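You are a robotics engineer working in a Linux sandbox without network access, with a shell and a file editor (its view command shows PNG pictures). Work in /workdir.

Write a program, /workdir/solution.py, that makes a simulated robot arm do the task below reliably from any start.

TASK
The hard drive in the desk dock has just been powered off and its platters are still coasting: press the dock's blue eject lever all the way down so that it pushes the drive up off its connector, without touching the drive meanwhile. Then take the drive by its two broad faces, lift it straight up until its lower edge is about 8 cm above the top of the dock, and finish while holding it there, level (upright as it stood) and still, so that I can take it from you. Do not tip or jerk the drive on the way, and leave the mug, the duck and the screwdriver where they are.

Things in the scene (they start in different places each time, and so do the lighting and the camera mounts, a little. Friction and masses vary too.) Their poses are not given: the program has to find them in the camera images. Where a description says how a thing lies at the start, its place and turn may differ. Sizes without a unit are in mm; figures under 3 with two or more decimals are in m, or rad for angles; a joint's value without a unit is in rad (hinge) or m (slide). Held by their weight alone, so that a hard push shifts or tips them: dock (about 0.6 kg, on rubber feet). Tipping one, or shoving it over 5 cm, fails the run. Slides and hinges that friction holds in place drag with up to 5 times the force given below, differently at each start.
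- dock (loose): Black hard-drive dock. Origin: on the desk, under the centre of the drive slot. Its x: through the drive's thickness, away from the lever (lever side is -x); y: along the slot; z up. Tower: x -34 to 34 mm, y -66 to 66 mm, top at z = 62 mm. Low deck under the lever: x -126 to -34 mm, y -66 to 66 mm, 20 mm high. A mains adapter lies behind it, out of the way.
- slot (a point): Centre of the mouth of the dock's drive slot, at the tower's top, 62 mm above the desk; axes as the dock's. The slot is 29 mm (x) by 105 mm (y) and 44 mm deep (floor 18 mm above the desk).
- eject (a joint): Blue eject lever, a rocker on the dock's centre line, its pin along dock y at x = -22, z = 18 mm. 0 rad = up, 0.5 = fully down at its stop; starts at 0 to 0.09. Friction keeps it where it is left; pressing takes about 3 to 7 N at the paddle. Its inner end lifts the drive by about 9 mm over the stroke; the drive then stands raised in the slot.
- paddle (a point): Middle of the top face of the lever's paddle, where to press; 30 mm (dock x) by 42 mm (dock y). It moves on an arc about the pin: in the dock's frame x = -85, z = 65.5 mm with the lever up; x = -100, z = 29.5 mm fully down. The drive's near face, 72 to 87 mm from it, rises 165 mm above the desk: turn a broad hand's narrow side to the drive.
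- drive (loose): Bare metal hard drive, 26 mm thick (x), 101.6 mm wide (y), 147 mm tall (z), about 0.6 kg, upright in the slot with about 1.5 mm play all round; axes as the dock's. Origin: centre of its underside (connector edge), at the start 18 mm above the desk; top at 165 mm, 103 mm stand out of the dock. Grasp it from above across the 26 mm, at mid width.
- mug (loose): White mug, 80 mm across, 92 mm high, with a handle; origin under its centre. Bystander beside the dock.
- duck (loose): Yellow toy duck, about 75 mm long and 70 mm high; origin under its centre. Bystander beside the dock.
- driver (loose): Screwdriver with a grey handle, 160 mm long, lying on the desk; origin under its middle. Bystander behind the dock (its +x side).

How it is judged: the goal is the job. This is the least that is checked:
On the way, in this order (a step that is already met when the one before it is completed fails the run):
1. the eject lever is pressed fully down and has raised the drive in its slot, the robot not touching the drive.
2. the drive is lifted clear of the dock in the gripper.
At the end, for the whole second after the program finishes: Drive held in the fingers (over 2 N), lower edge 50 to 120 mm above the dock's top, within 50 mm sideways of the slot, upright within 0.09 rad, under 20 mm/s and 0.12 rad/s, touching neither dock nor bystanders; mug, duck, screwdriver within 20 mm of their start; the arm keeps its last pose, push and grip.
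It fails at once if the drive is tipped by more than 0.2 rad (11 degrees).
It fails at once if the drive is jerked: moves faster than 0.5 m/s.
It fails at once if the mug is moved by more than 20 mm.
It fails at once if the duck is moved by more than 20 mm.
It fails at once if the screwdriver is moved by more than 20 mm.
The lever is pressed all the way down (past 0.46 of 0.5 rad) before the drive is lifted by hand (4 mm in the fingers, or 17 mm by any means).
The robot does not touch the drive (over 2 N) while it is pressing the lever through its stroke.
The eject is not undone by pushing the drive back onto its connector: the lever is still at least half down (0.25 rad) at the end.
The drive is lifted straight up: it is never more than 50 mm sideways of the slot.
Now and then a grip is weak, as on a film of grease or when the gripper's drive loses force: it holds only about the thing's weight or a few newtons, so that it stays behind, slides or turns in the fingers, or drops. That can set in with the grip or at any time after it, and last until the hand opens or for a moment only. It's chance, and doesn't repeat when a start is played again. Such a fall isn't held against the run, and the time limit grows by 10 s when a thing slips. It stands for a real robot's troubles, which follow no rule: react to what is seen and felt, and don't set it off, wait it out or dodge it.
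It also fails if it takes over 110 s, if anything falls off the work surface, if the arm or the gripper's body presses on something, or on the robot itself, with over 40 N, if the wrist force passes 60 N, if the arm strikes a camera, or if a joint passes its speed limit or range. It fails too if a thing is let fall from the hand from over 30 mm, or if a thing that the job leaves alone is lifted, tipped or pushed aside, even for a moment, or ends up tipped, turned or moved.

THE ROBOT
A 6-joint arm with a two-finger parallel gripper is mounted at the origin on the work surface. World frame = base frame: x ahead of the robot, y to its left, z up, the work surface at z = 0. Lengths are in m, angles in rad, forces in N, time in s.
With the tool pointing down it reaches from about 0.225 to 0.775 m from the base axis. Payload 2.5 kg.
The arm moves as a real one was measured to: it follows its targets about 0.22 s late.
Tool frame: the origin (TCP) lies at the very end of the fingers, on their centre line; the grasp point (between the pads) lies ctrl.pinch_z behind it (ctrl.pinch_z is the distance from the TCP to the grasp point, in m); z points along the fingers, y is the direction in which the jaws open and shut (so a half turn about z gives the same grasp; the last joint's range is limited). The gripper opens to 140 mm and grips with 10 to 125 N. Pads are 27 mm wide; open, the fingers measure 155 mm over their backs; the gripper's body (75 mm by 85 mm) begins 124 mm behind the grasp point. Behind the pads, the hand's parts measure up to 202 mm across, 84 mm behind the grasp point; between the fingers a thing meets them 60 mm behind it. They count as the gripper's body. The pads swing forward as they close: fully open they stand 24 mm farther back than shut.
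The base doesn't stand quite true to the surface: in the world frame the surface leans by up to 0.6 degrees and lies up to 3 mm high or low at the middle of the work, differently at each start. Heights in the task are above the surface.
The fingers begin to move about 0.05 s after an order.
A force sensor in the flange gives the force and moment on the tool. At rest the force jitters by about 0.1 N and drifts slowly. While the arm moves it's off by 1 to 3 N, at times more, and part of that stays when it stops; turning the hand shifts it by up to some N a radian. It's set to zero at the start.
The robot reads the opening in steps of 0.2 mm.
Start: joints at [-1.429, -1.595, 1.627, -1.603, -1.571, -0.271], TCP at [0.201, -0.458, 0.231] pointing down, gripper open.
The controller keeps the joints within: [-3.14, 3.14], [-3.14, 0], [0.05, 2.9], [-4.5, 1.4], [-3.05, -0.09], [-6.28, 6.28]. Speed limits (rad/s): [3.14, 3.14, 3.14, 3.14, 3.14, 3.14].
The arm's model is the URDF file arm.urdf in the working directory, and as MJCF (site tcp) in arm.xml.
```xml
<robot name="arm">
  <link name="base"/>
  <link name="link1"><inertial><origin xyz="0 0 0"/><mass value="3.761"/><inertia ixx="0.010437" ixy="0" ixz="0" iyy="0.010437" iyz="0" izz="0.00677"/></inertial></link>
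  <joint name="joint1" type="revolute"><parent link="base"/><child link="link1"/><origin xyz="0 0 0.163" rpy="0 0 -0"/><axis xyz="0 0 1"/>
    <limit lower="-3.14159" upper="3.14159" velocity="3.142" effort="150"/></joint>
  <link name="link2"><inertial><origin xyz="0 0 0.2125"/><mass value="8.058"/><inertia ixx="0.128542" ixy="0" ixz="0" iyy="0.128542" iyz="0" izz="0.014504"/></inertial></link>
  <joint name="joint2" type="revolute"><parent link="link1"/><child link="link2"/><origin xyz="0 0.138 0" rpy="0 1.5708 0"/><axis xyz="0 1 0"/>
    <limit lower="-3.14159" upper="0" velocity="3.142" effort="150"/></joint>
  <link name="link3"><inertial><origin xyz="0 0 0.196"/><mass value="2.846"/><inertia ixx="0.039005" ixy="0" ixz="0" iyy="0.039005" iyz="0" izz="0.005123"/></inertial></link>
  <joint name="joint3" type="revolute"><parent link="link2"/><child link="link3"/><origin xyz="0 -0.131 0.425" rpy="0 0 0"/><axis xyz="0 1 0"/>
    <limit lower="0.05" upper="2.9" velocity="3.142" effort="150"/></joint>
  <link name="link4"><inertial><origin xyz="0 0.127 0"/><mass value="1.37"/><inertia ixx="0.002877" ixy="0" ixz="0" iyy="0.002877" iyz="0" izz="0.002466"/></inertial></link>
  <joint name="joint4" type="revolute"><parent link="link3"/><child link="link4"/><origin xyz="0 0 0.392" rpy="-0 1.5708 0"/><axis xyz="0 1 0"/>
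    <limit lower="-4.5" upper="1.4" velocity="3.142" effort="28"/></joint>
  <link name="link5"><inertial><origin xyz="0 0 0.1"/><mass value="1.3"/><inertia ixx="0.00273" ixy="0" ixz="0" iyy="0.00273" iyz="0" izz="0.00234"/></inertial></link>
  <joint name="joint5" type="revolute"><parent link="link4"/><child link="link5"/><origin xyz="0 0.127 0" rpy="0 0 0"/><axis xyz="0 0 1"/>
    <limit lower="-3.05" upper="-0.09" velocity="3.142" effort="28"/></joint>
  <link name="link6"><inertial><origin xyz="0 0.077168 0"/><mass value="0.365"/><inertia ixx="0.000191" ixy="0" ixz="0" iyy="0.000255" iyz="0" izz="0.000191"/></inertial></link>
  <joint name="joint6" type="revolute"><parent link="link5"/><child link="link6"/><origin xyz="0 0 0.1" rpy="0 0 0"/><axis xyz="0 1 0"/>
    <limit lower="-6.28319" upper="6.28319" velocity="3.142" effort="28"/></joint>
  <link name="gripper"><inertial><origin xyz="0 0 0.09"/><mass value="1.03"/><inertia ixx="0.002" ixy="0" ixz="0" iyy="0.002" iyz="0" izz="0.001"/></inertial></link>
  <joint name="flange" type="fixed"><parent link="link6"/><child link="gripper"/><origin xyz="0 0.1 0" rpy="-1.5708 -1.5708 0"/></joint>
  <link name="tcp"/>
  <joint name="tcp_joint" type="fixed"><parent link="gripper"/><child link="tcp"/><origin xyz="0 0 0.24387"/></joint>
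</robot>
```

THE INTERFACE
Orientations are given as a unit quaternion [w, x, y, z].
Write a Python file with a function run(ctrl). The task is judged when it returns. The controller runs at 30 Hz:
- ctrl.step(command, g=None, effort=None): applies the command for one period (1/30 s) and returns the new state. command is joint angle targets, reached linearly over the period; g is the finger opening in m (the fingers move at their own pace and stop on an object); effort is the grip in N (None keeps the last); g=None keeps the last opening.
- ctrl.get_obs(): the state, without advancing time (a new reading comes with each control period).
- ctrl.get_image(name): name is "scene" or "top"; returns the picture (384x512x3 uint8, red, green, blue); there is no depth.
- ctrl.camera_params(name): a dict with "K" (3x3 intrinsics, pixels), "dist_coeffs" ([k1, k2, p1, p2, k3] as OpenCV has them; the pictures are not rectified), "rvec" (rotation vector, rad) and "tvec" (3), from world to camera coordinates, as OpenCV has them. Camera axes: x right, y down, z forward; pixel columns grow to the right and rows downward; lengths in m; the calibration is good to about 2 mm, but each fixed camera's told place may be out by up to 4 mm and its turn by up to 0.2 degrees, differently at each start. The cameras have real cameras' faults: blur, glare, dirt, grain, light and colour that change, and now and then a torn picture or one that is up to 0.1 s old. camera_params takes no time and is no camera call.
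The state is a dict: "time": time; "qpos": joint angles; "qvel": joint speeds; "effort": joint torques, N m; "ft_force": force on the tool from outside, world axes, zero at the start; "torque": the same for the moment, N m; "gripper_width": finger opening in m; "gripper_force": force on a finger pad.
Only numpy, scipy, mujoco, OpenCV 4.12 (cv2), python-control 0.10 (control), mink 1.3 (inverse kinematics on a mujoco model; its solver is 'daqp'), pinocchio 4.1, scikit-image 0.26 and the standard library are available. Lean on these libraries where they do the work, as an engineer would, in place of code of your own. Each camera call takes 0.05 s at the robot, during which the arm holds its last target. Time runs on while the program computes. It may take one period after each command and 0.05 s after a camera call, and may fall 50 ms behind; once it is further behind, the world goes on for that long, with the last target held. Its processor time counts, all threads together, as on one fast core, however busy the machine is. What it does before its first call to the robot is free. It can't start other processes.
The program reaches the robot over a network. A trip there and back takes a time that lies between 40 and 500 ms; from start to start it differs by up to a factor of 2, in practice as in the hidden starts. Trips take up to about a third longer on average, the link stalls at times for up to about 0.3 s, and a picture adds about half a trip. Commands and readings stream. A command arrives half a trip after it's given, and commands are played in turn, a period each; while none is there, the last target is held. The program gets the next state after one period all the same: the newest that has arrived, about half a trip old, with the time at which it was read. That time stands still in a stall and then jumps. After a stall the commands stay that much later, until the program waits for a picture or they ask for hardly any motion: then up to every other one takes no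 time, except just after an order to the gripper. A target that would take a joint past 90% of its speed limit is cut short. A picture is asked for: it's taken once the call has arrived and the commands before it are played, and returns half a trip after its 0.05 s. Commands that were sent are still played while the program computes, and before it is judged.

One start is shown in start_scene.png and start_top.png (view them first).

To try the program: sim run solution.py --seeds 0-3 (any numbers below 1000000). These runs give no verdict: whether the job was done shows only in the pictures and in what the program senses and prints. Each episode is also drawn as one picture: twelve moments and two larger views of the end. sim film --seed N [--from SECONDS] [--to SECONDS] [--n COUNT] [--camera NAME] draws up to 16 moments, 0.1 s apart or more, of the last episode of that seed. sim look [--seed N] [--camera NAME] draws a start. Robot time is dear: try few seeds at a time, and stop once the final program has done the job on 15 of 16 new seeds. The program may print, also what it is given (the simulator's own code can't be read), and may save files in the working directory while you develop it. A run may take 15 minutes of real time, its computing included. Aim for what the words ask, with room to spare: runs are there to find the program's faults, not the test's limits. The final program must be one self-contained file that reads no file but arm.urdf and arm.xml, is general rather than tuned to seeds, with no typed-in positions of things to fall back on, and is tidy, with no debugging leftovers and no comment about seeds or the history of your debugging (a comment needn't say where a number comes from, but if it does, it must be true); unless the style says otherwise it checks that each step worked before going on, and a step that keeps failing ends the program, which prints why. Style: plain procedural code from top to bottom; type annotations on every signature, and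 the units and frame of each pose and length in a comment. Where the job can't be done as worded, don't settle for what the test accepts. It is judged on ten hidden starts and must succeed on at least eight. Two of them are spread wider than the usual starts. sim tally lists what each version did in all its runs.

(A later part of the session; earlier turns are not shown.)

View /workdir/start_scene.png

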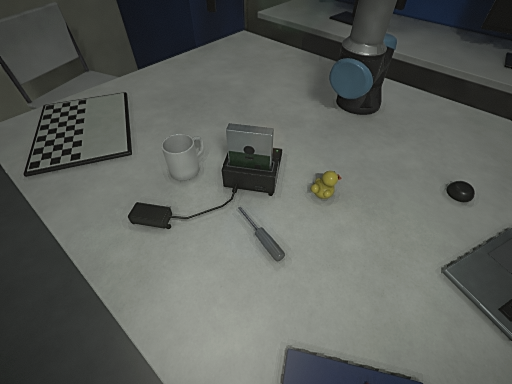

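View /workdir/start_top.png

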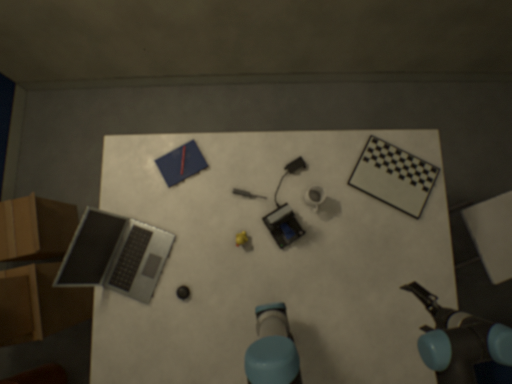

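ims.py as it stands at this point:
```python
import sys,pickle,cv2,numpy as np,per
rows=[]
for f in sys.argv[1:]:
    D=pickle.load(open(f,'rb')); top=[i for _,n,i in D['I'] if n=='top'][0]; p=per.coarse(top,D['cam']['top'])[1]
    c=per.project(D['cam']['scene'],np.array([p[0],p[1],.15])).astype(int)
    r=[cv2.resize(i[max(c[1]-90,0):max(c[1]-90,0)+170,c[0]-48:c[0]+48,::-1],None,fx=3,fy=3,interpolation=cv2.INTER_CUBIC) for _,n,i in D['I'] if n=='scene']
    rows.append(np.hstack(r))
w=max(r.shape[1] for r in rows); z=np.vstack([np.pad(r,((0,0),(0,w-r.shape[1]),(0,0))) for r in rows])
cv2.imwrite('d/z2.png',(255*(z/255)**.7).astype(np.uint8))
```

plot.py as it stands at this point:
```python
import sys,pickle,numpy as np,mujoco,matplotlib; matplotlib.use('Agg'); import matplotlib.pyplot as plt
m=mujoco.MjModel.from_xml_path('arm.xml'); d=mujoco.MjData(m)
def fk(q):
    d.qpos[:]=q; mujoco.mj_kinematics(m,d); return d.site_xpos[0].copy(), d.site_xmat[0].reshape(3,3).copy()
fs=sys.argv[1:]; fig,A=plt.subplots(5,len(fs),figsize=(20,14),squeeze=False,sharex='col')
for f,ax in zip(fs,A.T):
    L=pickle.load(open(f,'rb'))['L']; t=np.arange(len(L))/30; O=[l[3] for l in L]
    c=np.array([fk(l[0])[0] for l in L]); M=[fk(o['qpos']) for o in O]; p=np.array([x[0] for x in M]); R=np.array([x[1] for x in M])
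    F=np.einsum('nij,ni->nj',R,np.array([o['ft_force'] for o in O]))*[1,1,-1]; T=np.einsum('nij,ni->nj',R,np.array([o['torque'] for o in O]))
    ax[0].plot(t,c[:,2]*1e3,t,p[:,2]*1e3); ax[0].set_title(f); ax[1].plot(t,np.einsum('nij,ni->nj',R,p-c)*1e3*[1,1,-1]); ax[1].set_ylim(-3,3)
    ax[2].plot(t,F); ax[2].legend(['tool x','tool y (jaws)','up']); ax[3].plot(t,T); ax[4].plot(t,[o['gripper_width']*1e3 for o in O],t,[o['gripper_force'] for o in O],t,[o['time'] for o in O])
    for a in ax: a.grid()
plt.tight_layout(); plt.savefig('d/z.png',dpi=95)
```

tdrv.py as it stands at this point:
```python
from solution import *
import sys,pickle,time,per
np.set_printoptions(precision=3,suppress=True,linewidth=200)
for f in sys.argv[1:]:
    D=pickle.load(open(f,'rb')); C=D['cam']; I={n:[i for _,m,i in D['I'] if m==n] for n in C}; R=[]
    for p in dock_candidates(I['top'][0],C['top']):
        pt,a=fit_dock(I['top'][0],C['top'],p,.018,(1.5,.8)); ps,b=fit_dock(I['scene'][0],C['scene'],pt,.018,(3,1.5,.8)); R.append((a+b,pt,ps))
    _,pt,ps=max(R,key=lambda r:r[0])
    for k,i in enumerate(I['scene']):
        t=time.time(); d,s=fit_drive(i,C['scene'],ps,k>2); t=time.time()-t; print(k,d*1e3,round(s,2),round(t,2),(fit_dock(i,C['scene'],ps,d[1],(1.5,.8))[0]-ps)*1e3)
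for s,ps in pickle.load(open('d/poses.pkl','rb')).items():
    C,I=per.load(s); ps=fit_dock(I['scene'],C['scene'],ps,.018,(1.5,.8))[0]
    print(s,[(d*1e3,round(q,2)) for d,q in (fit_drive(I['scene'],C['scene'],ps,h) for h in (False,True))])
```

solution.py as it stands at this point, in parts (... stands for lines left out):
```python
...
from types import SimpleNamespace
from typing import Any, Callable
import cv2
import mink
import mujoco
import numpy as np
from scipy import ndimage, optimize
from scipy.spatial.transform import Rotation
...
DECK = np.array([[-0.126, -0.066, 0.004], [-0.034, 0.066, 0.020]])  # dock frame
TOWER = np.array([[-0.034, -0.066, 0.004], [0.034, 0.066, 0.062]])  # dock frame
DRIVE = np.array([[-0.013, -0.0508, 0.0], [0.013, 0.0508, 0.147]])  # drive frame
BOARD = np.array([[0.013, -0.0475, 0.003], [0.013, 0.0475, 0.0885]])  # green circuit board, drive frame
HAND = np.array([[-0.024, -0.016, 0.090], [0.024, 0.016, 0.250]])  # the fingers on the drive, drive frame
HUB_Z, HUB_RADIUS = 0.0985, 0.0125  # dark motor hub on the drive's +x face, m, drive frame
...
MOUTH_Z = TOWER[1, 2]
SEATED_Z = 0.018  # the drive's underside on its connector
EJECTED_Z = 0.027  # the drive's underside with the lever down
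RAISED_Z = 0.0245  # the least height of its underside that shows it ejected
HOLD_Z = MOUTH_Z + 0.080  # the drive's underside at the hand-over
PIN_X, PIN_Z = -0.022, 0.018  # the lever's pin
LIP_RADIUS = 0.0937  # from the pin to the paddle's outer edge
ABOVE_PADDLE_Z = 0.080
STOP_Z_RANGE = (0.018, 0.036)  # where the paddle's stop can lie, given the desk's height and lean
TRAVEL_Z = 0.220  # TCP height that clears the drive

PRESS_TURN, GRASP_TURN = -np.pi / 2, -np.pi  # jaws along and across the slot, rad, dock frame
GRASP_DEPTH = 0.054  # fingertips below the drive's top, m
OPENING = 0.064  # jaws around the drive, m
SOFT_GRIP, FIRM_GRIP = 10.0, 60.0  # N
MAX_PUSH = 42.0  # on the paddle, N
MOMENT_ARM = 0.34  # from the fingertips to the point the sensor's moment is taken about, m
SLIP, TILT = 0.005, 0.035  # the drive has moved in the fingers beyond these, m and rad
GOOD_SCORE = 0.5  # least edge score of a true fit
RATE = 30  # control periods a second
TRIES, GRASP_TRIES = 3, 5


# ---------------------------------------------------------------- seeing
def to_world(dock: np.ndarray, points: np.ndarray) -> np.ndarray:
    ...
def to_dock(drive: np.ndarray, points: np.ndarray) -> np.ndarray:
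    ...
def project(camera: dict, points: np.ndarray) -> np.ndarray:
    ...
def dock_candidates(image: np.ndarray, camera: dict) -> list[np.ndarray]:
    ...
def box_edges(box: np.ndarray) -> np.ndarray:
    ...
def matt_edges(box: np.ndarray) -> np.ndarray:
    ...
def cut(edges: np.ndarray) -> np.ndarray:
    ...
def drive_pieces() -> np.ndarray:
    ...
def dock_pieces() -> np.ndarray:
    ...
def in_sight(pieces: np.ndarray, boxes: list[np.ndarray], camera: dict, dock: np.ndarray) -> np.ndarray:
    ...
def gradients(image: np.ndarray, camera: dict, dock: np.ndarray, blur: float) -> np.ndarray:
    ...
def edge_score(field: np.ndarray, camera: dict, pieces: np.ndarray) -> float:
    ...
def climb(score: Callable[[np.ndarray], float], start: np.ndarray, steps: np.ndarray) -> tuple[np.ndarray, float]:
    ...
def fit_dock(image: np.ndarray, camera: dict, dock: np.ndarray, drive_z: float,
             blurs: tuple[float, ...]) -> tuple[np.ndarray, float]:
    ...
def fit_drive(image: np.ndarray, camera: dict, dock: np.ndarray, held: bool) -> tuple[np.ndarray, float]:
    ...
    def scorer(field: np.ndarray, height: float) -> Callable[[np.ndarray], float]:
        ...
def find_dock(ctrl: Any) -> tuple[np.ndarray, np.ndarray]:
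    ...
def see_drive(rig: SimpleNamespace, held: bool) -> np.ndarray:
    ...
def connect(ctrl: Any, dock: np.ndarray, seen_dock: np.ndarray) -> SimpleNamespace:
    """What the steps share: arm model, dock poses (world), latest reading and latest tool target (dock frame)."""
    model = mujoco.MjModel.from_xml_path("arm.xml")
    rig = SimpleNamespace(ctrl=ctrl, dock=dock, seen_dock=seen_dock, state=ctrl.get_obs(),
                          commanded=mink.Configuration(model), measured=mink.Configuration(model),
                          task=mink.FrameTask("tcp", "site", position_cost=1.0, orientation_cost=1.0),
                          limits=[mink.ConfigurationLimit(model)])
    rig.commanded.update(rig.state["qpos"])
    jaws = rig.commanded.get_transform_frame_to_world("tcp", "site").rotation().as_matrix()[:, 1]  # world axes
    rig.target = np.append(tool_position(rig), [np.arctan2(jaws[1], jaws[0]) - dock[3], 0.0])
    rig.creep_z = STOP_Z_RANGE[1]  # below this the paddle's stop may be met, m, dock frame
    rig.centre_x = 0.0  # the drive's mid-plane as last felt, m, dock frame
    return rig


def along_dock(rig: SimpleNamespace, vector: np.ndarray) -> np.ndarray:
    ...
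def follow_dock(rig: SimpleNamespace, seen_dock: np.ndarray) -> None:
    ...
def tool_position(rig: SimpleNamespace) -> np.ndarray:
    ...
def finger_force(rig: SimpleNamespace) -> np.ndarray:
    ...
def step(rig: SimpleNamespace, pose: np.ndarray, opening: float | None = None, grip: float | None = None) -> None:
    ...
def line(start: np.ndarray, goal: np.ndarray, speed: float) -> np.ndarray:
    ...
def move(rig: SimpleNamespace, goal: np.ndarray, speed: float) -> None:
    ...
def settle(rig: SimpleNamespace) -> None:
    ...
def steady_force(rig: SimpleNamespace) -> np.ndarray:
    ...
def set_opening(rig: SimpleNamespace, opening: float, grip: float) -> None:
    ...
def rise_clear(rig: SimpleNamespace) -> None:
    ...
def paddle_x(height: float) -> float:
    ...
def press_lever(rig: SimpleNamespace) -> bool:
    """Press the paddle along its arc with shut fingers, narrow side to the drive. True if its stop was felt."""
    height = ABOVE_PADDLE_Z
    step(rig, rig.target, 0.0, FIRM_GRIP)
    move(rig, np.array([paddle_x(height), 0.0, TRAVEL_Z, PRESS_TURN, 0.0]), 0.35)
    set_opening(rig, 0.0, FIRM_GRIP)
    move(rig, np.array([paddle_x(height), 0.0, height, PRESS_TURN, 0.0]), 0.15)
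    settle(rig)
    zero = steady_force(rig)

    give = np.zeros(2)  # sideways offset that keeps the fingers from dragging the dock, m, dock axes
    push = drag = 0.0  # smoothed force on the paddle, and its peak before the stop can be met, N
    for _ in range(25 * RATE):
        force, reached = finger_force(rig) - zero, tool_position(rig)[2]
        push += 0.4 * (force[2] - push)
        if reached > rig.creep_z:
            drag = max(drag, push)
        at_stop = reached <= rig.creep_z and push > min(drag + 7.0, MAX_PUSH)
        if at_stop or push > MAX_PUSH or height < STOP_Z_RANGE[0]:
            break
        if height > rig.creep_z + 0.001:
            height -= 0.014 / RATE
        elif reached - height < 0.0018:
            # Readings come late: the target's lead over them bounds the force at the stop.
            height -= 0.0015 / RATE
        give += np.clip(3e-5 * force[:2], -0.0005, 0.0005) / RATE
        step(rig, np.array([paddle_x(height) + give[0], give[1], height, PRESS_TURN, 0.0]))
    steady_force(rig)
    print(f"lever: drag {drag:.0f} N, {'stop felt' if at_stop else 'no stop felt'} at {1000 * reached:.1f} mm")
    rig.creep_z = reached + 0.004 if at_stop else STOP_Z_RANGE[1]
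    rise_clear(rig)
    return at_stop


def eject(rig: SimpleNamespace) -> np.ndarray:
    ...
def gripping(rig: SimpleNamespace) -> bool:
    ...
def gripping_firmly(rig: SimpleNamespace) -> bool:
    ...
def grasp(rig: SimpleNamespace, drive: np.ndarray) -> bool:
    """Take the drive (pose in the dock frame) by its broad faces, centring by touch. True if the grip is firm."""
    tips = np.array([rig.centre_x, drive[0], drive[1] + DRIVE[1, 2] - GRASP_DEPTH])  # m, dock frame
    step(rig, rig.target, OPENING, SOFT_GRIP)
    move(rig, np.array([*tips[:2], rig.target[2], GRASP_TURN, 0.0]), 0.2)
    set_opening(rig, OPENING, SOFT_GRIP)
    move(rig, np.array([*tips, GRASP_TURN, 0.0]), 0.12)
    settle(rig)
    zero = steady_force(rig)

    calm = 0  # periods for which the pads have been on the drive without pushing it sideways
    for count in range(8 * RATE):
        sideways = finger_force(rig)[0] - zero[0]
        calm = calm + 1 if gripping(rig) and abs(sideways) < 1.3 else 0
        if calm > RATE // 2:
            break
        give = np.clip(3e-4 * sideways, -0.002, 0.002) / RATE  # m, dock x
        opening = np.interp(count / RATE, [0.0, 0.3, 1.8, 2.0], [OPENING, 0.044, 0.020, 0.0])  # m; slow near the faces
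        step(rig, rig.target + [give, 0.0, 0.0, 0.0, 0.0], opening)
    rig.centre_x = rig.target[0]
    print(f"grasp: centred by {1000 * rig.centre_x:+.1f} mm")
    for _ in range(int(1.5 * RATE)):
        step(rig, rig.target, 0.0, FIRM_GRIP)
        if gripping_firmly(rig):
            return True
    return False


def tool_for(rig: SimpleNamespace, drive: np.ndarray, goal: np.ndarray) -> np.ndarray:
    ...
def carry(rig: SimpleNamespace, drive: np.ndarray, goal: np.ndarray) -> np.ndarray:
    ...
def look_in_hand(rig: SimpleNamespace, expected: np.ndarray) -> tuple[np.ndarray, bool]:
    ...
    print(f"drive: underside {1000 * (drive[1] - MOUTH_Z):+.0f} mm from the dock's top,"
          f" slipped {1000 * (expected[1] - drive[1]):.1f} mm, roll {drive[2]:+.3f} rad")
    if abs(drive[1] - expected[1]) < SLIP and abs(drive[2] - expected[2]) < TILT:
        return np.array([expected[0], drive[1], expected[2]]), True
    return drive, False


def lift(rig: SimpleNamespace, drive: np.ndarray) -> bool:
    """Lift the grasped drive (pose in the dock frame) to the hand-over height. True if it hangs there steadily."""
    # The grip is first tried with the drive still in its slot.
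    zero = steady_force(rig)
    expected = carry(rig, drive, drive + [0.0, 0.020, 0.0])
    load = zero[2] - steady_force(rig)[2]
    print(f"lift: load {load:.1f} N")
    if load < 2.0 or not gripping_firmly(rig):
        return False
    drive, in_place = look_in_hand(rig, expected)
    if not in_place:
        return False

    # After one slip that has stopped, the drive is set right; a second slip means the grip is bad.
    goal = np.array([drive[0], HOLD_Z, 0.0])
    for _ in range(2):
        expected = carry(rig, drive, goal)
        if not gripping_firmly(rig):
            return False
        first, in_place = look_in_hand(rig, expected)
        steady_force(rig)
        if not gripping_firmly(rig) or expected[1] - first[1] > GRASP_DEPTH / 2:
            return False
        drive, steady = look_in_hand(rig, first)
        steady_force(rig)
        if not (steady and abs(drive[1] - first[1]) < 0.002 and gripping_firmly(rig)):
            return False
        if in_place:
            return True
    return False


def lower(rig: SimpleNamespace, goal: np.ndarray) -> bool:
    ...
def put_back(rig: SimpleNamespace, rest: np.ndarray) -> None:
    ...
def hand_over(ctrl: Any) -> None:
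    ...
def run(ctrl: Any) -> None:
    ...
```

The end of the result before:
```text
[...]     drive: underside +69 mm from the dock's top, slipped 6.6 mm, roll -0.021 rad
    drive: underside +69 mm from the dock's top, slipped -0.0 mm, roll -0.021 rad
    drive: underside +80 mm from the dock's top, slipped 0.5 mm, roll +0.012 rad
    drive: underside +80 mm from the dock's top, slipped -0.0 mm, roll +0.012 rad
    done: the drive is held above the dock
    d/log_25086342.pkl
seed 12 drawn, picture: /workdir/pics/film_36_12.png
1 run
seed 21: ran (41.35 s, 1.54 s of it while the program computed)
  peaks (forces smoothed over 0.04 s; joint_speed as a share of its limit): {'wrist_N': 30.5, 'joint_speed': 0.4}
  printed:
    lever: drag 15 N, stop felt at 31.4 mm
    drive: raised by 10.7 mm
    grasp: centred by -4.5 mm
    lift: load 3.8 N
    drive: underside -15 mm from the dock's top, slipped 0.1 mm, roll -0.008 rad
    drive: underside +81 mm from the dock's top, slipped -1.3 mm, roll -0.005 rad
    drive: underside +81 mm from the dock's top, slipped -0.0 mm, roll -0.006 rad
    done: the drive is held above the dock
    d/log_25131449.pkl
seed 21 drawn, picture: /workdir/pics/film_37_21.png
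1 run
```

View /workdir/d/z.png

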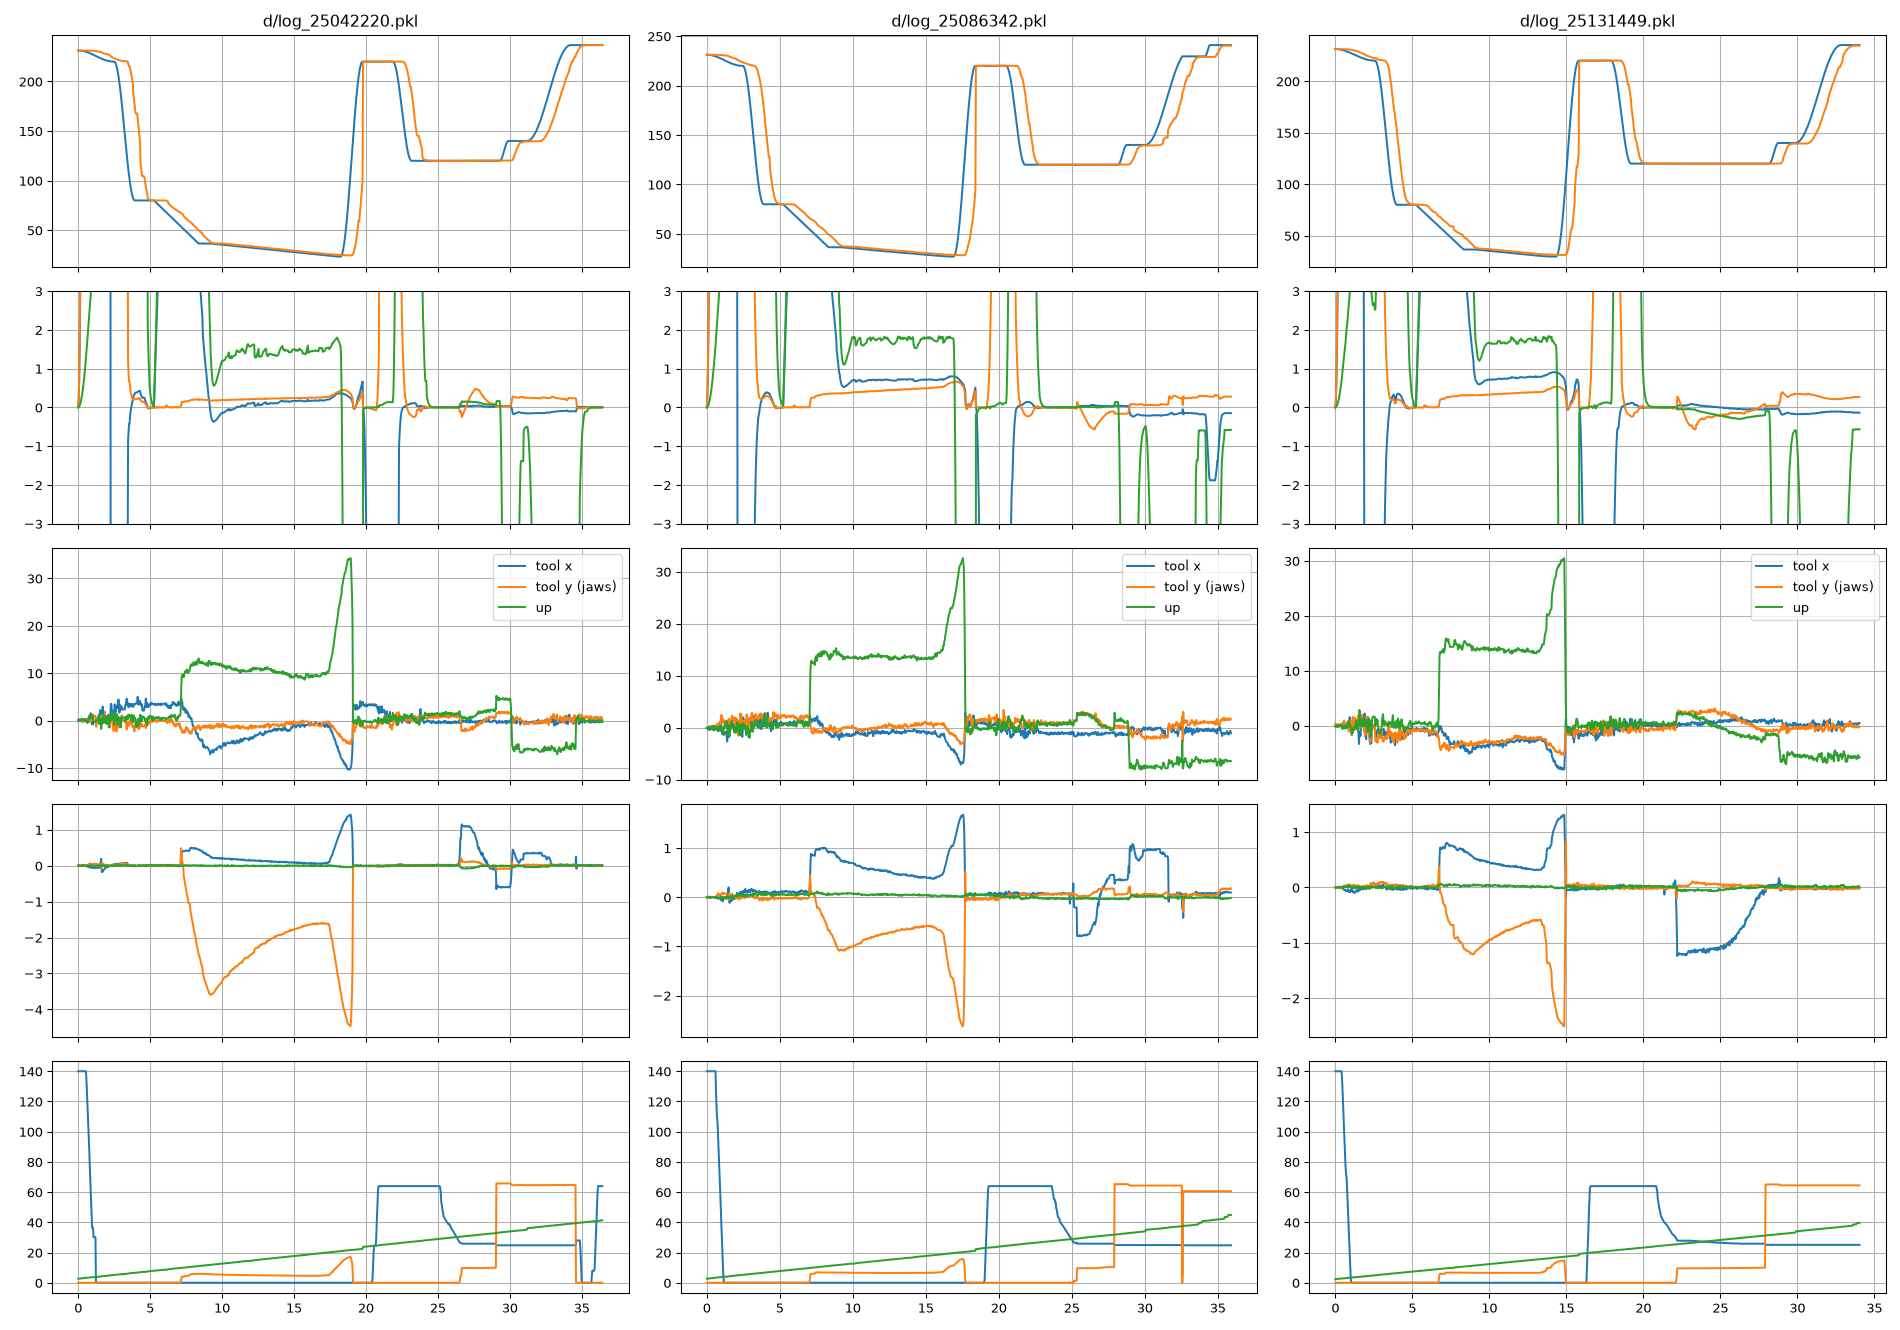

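```bash
cd /workdir; python ims.py d/log_25042220.pkl d/log_25086342.pkl; sim film --seed 11 --from 39.2 --to 41 --n 12
```

View /workdir/d/z2.png

```text
picture: /workdir/pics/part_0_11.png
```

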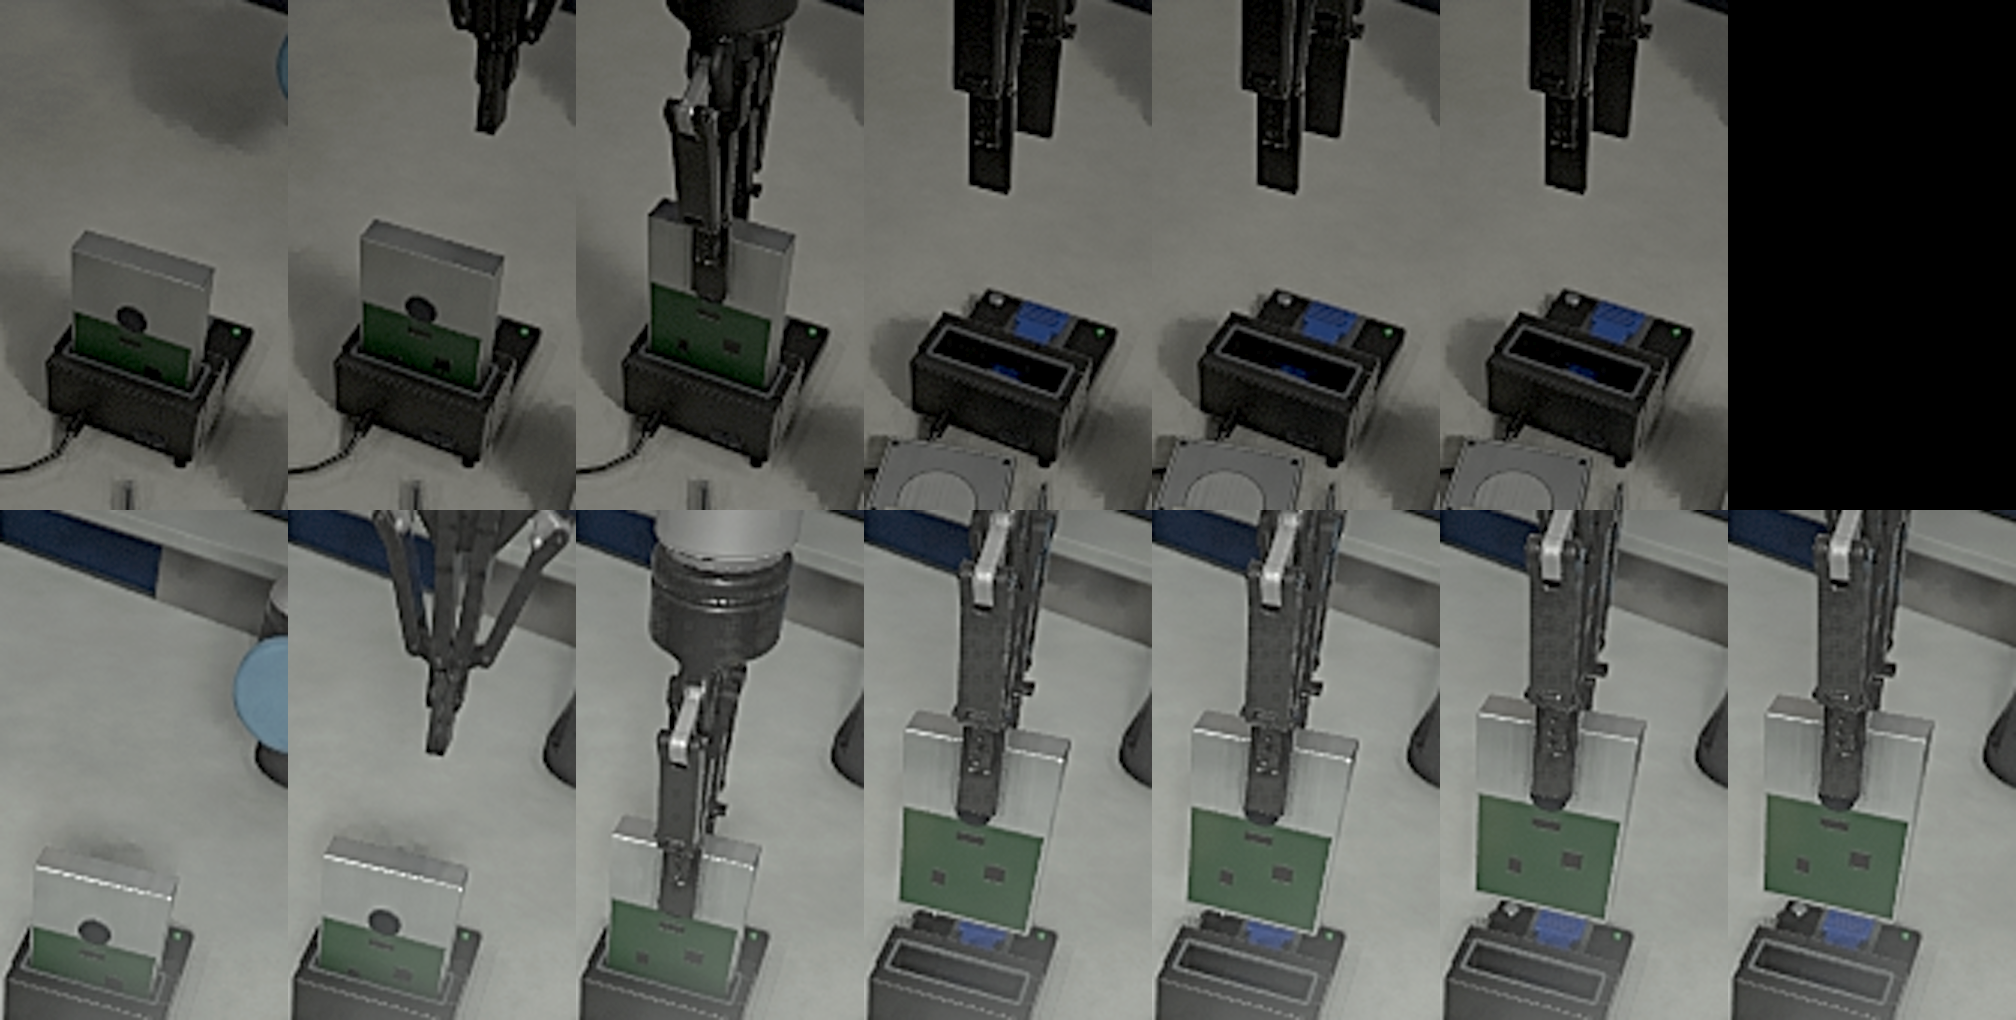

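```bash
cd /workdir; python - <<'E'
s=open('solution.py').read()
def R(a,b):
    global s
    assert s.count(a)==1,(a,s.count(a)); s=s.replace(a,b)
R('0.005, 0.035  #','0.005, 0.045  #')
R('''    settle(rig)
    zero = steady_force(rig)

    calm''','''    settle(rig)
    rig.empty_force = steady_force(rig)

    calm''')
R('finger_force(rig)[0] - zero[0]','finger_force(rig)[0] - rig.empty_force[0]')
R('''    rig.centre_x = 0.0  #''','''    rig.empty_force = np.zeros(3)  # the sensor's reading just before a grasp, N, dock axes
    rig.centre_x = 0.0  #''')
R('''    zero = steady_force(rig)
    expected = carry(rig, drive, drive + [0.0, 0.020, 0.0])
    load = zero[2] - steady_force(rig)[2]
    print(f"lift: load {load:.1f} N")
    if load < 2.0 or not gripping_firmly(rig):
        return False
''','''    expected = carry(rig, drive, drive + [0.0, 0.020, 0.0])
    force = steady_force(rig) - rig.empty_force
    print(f"lift: load {-force[2]:.1f} N, sideways {force[0]:+.1f} N")
    if -force[2] < 2.0 or not gripping_firmly(rig):
        return False
    leave_wall(rig, force[0])
''')
R('''        if in_place:
            return True
''','''        if in_place and abs(drive[1] - HOLD_Z) < SLIP:
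            return True
''')
R('''def lift(rig''','''def leave_wall(rig: SimpleNamespace, sideways: float) -> None:
    """If a slot wall pushes on the hanging drive (`sideways`, N, dock x), move it to the middle of its play."""
    touch = 0.5  # least force that counts as touching, N
    if abs(sideways) < touch:
        return
    away = np.sign(sideways)
    for _ in range(3 * RATE):
        step(rig, rig.target + [away * 0.001 / RATE, 0.0, 0.0, 0.0, 0.0])
        if away * (finger_force(rig)[0] - rig.empty_force[0]) < touch:
            break
    move(rig, np.array([tool_position(rig)[0] + away * 0.0012, *rig.target[1:]]), 0.01)


def lift(rig''')
open('solution.py','w').write(s)
E
mv d/log_* d/old
mk(){ (cat solution.py log_part.py; echo "_MODE=$2;_Z=$3"; cat fault_part.py) > $1; }
mk f2.py 10 .232; sim run f2.py --seeds 11-11;  sim run f2.py --seeds 13-14; python plot.py d/log_*.pkl
```

View /workdir/d/z.png

```text
seed 11: ran (100.74 s, 3.0 s of it while the program computed)
  peaks (forces smoothed over 0.04 s; joint_speed as a share of its limit): {'wrist_N': 36.12, 'joint_speed': 0.4}
  printed:
    lever: drag 12 N, stop felt at 25.2 mm
    drive: raised by 9.4 mm
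    grasp: centred by +1.7 mm
    the grip did not hold: taking the drive again
    grasp: centred by +1.7 mm
    lift: load 7.7 N, sideways +1.8 N
    drive: underside -18 mm from the dock's top, slipped 2.5 mm, roll -0.005 rad
    the grip did not hold: taking the drive again
    lever: drag 11 N, stop felt at 25.3 mm
    drive: raised by 1.5 mm
    lever: drag 0 N, stop felt at 25.5 mm
    drive: raised by 1.7 mm
    lever: drag 1 N, stop felt at 25.6 mm
    drive: raised by 1.8 mm
    stopped: the lever does not go down to its stop and raise the drive
    d/log_25389508.pkl
seed 11 drawn, picture: /workdir/pics/film_38_11.png
1 run
seed 13: ran (77.79 s, 2.09 s of it while the program computed)
  peaks (forces smoothed over 0.04 s; joint_speed as a share of its limit): {'wrist_N': 29.39, 'joint_speed': 0.4}
  printed:
    lever: drag 6 N, stop felt at 29.7 mm
    drive: raised by 10.1 mm
    grasp: centred by -0.6 mm
    lift: load 7.8 N, sideways -0.0 N
    drive: underside -17 mm from the dock's top, slipped 1.8 mm, roll +0.005 rad
    the grip did not hold: taking the drive again
    lever: drag 7 N, stop felt at 29.7 mm
    drive: raised by 9.5 mm
    grasp: centred by -1.5 mm
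    lift: load 7.9 N, sideways +1.8 N
    drive: underside -17 mm from the dock's top, slipped 2.2 mm, roll +0.003 rad
    drive: underside +81 mm from the dock's top, slipped -1.4 mm, roll +0.005 rad
    drive: underside +81 mm from the dock's top, slipped 0.0 mm, roll +0.004 rad
    done: the drive is held above the dock
    d/log_25474205.pkl
seed 14: ran (40.78 s, 2.4 s of it while the program computed)
  peaks (forces smoothed over 0.04 s; joint_speed as a share of its limit): {'wrist_N': 27.99, 'joint_speed': 0.42}
  printed:
    lever: drag 11 N, stop felt at 28.4 mm
    drive: raised by 10.0 mm
    grasp: centred by -0.2 mm
    lift: load 6.4 N, sideways -0.0 N
    drive: underside -17 mm from the dock's top, slipped 1.7 mm, roll -0.009 rad
    the grip did not hold: taking the drive again
    stopped: the drive is not to be seen upright in or over its slot
    d/log_25432799.pkl
seed 13 drawn, picture: /workdir/pics/film_40_13.png
seed 14 drawn, picture: /workdir/pics/film_40_14.png
2 run
```

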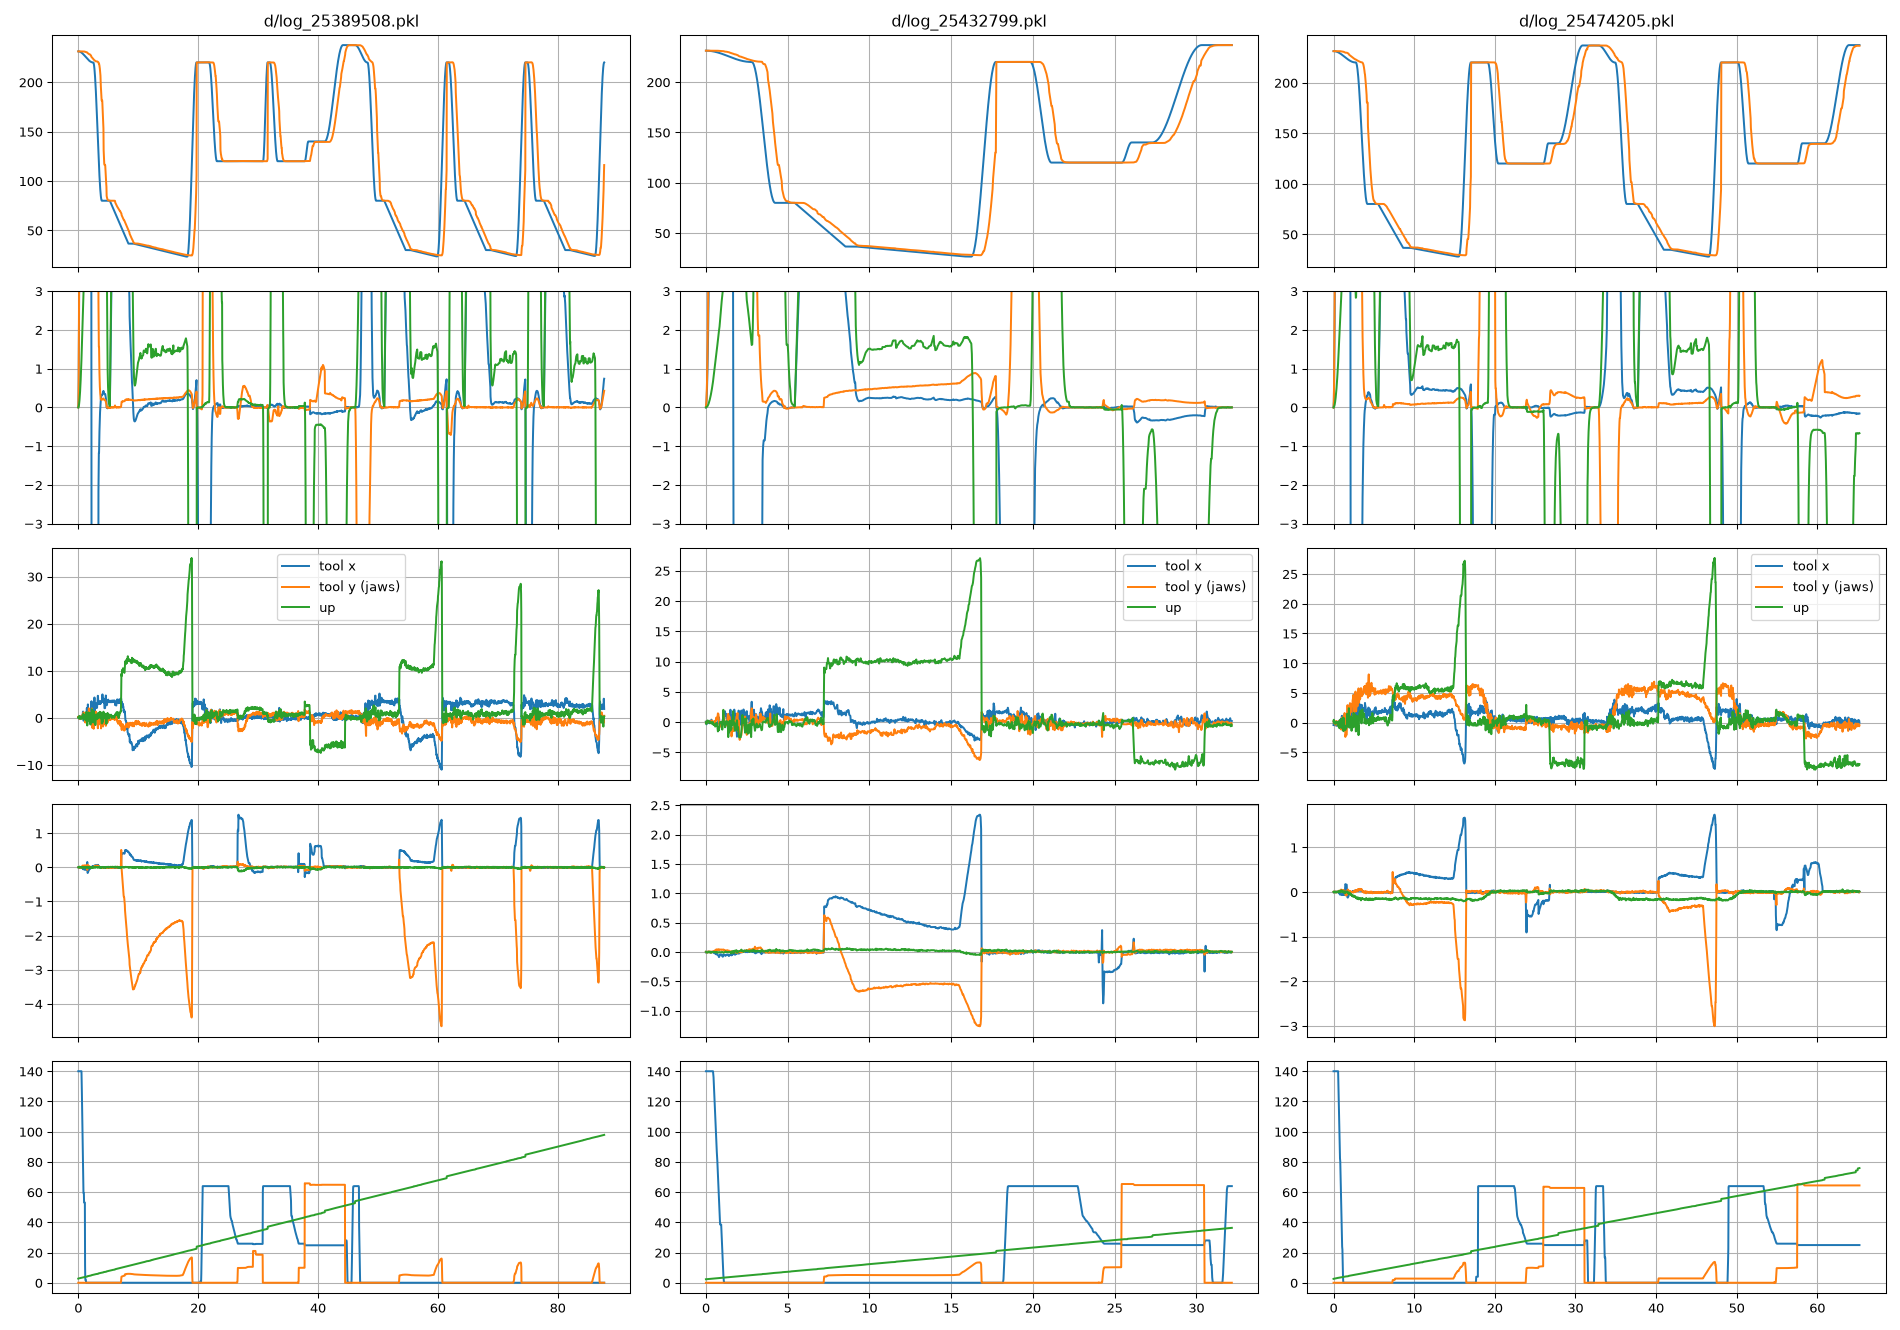

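```bash
cd /workdir; python ims.py d/log_25389508.pkl d/log_25432799.pkl; sed -i 's/(1.5,.8)/(1.5,.7)/g;s/(3,1.5,.8)/(3,1.5,.7)/; s/k>2/False/' tdrv.py; python tdrv.py d/log_25389508.pkl | head -8
```

View /workdir/d/z2.png

```text
0 [ -0.93   17.673 -13.609] 0.72 0.16 [-0.216 -0.117  0.    -0.614]
1 [-0.023 27.737 -8.864] 0.76 0.15 [-0.454 -0.071  0.     2.185]
2 [ 0.024 27.886 -9.427] 0.7 0.14 [-0.568  0.002  0.     3.378]
3 [-0.043 45.153 -4.13 ] 0.64 0.15 [-0.347 -0.32   0.     0.65 ]
4 [ 0.452 14.961 -5.799] 0.73 0.15 [-0.116  0.24   0.     3.132]
5 [-0.009 19.734  3.719] 0.68 0.14 [ 0.225 -0.341  0.     2.094]
6 [ 0.012 19.722  3.846] 0.68 0.17 [ 0.217 -0.308  0.     2.454]
7 [-0.019 19.704  4.083] 0.68 0.15 [ 0.256 -0.316  0.     2.344]
```

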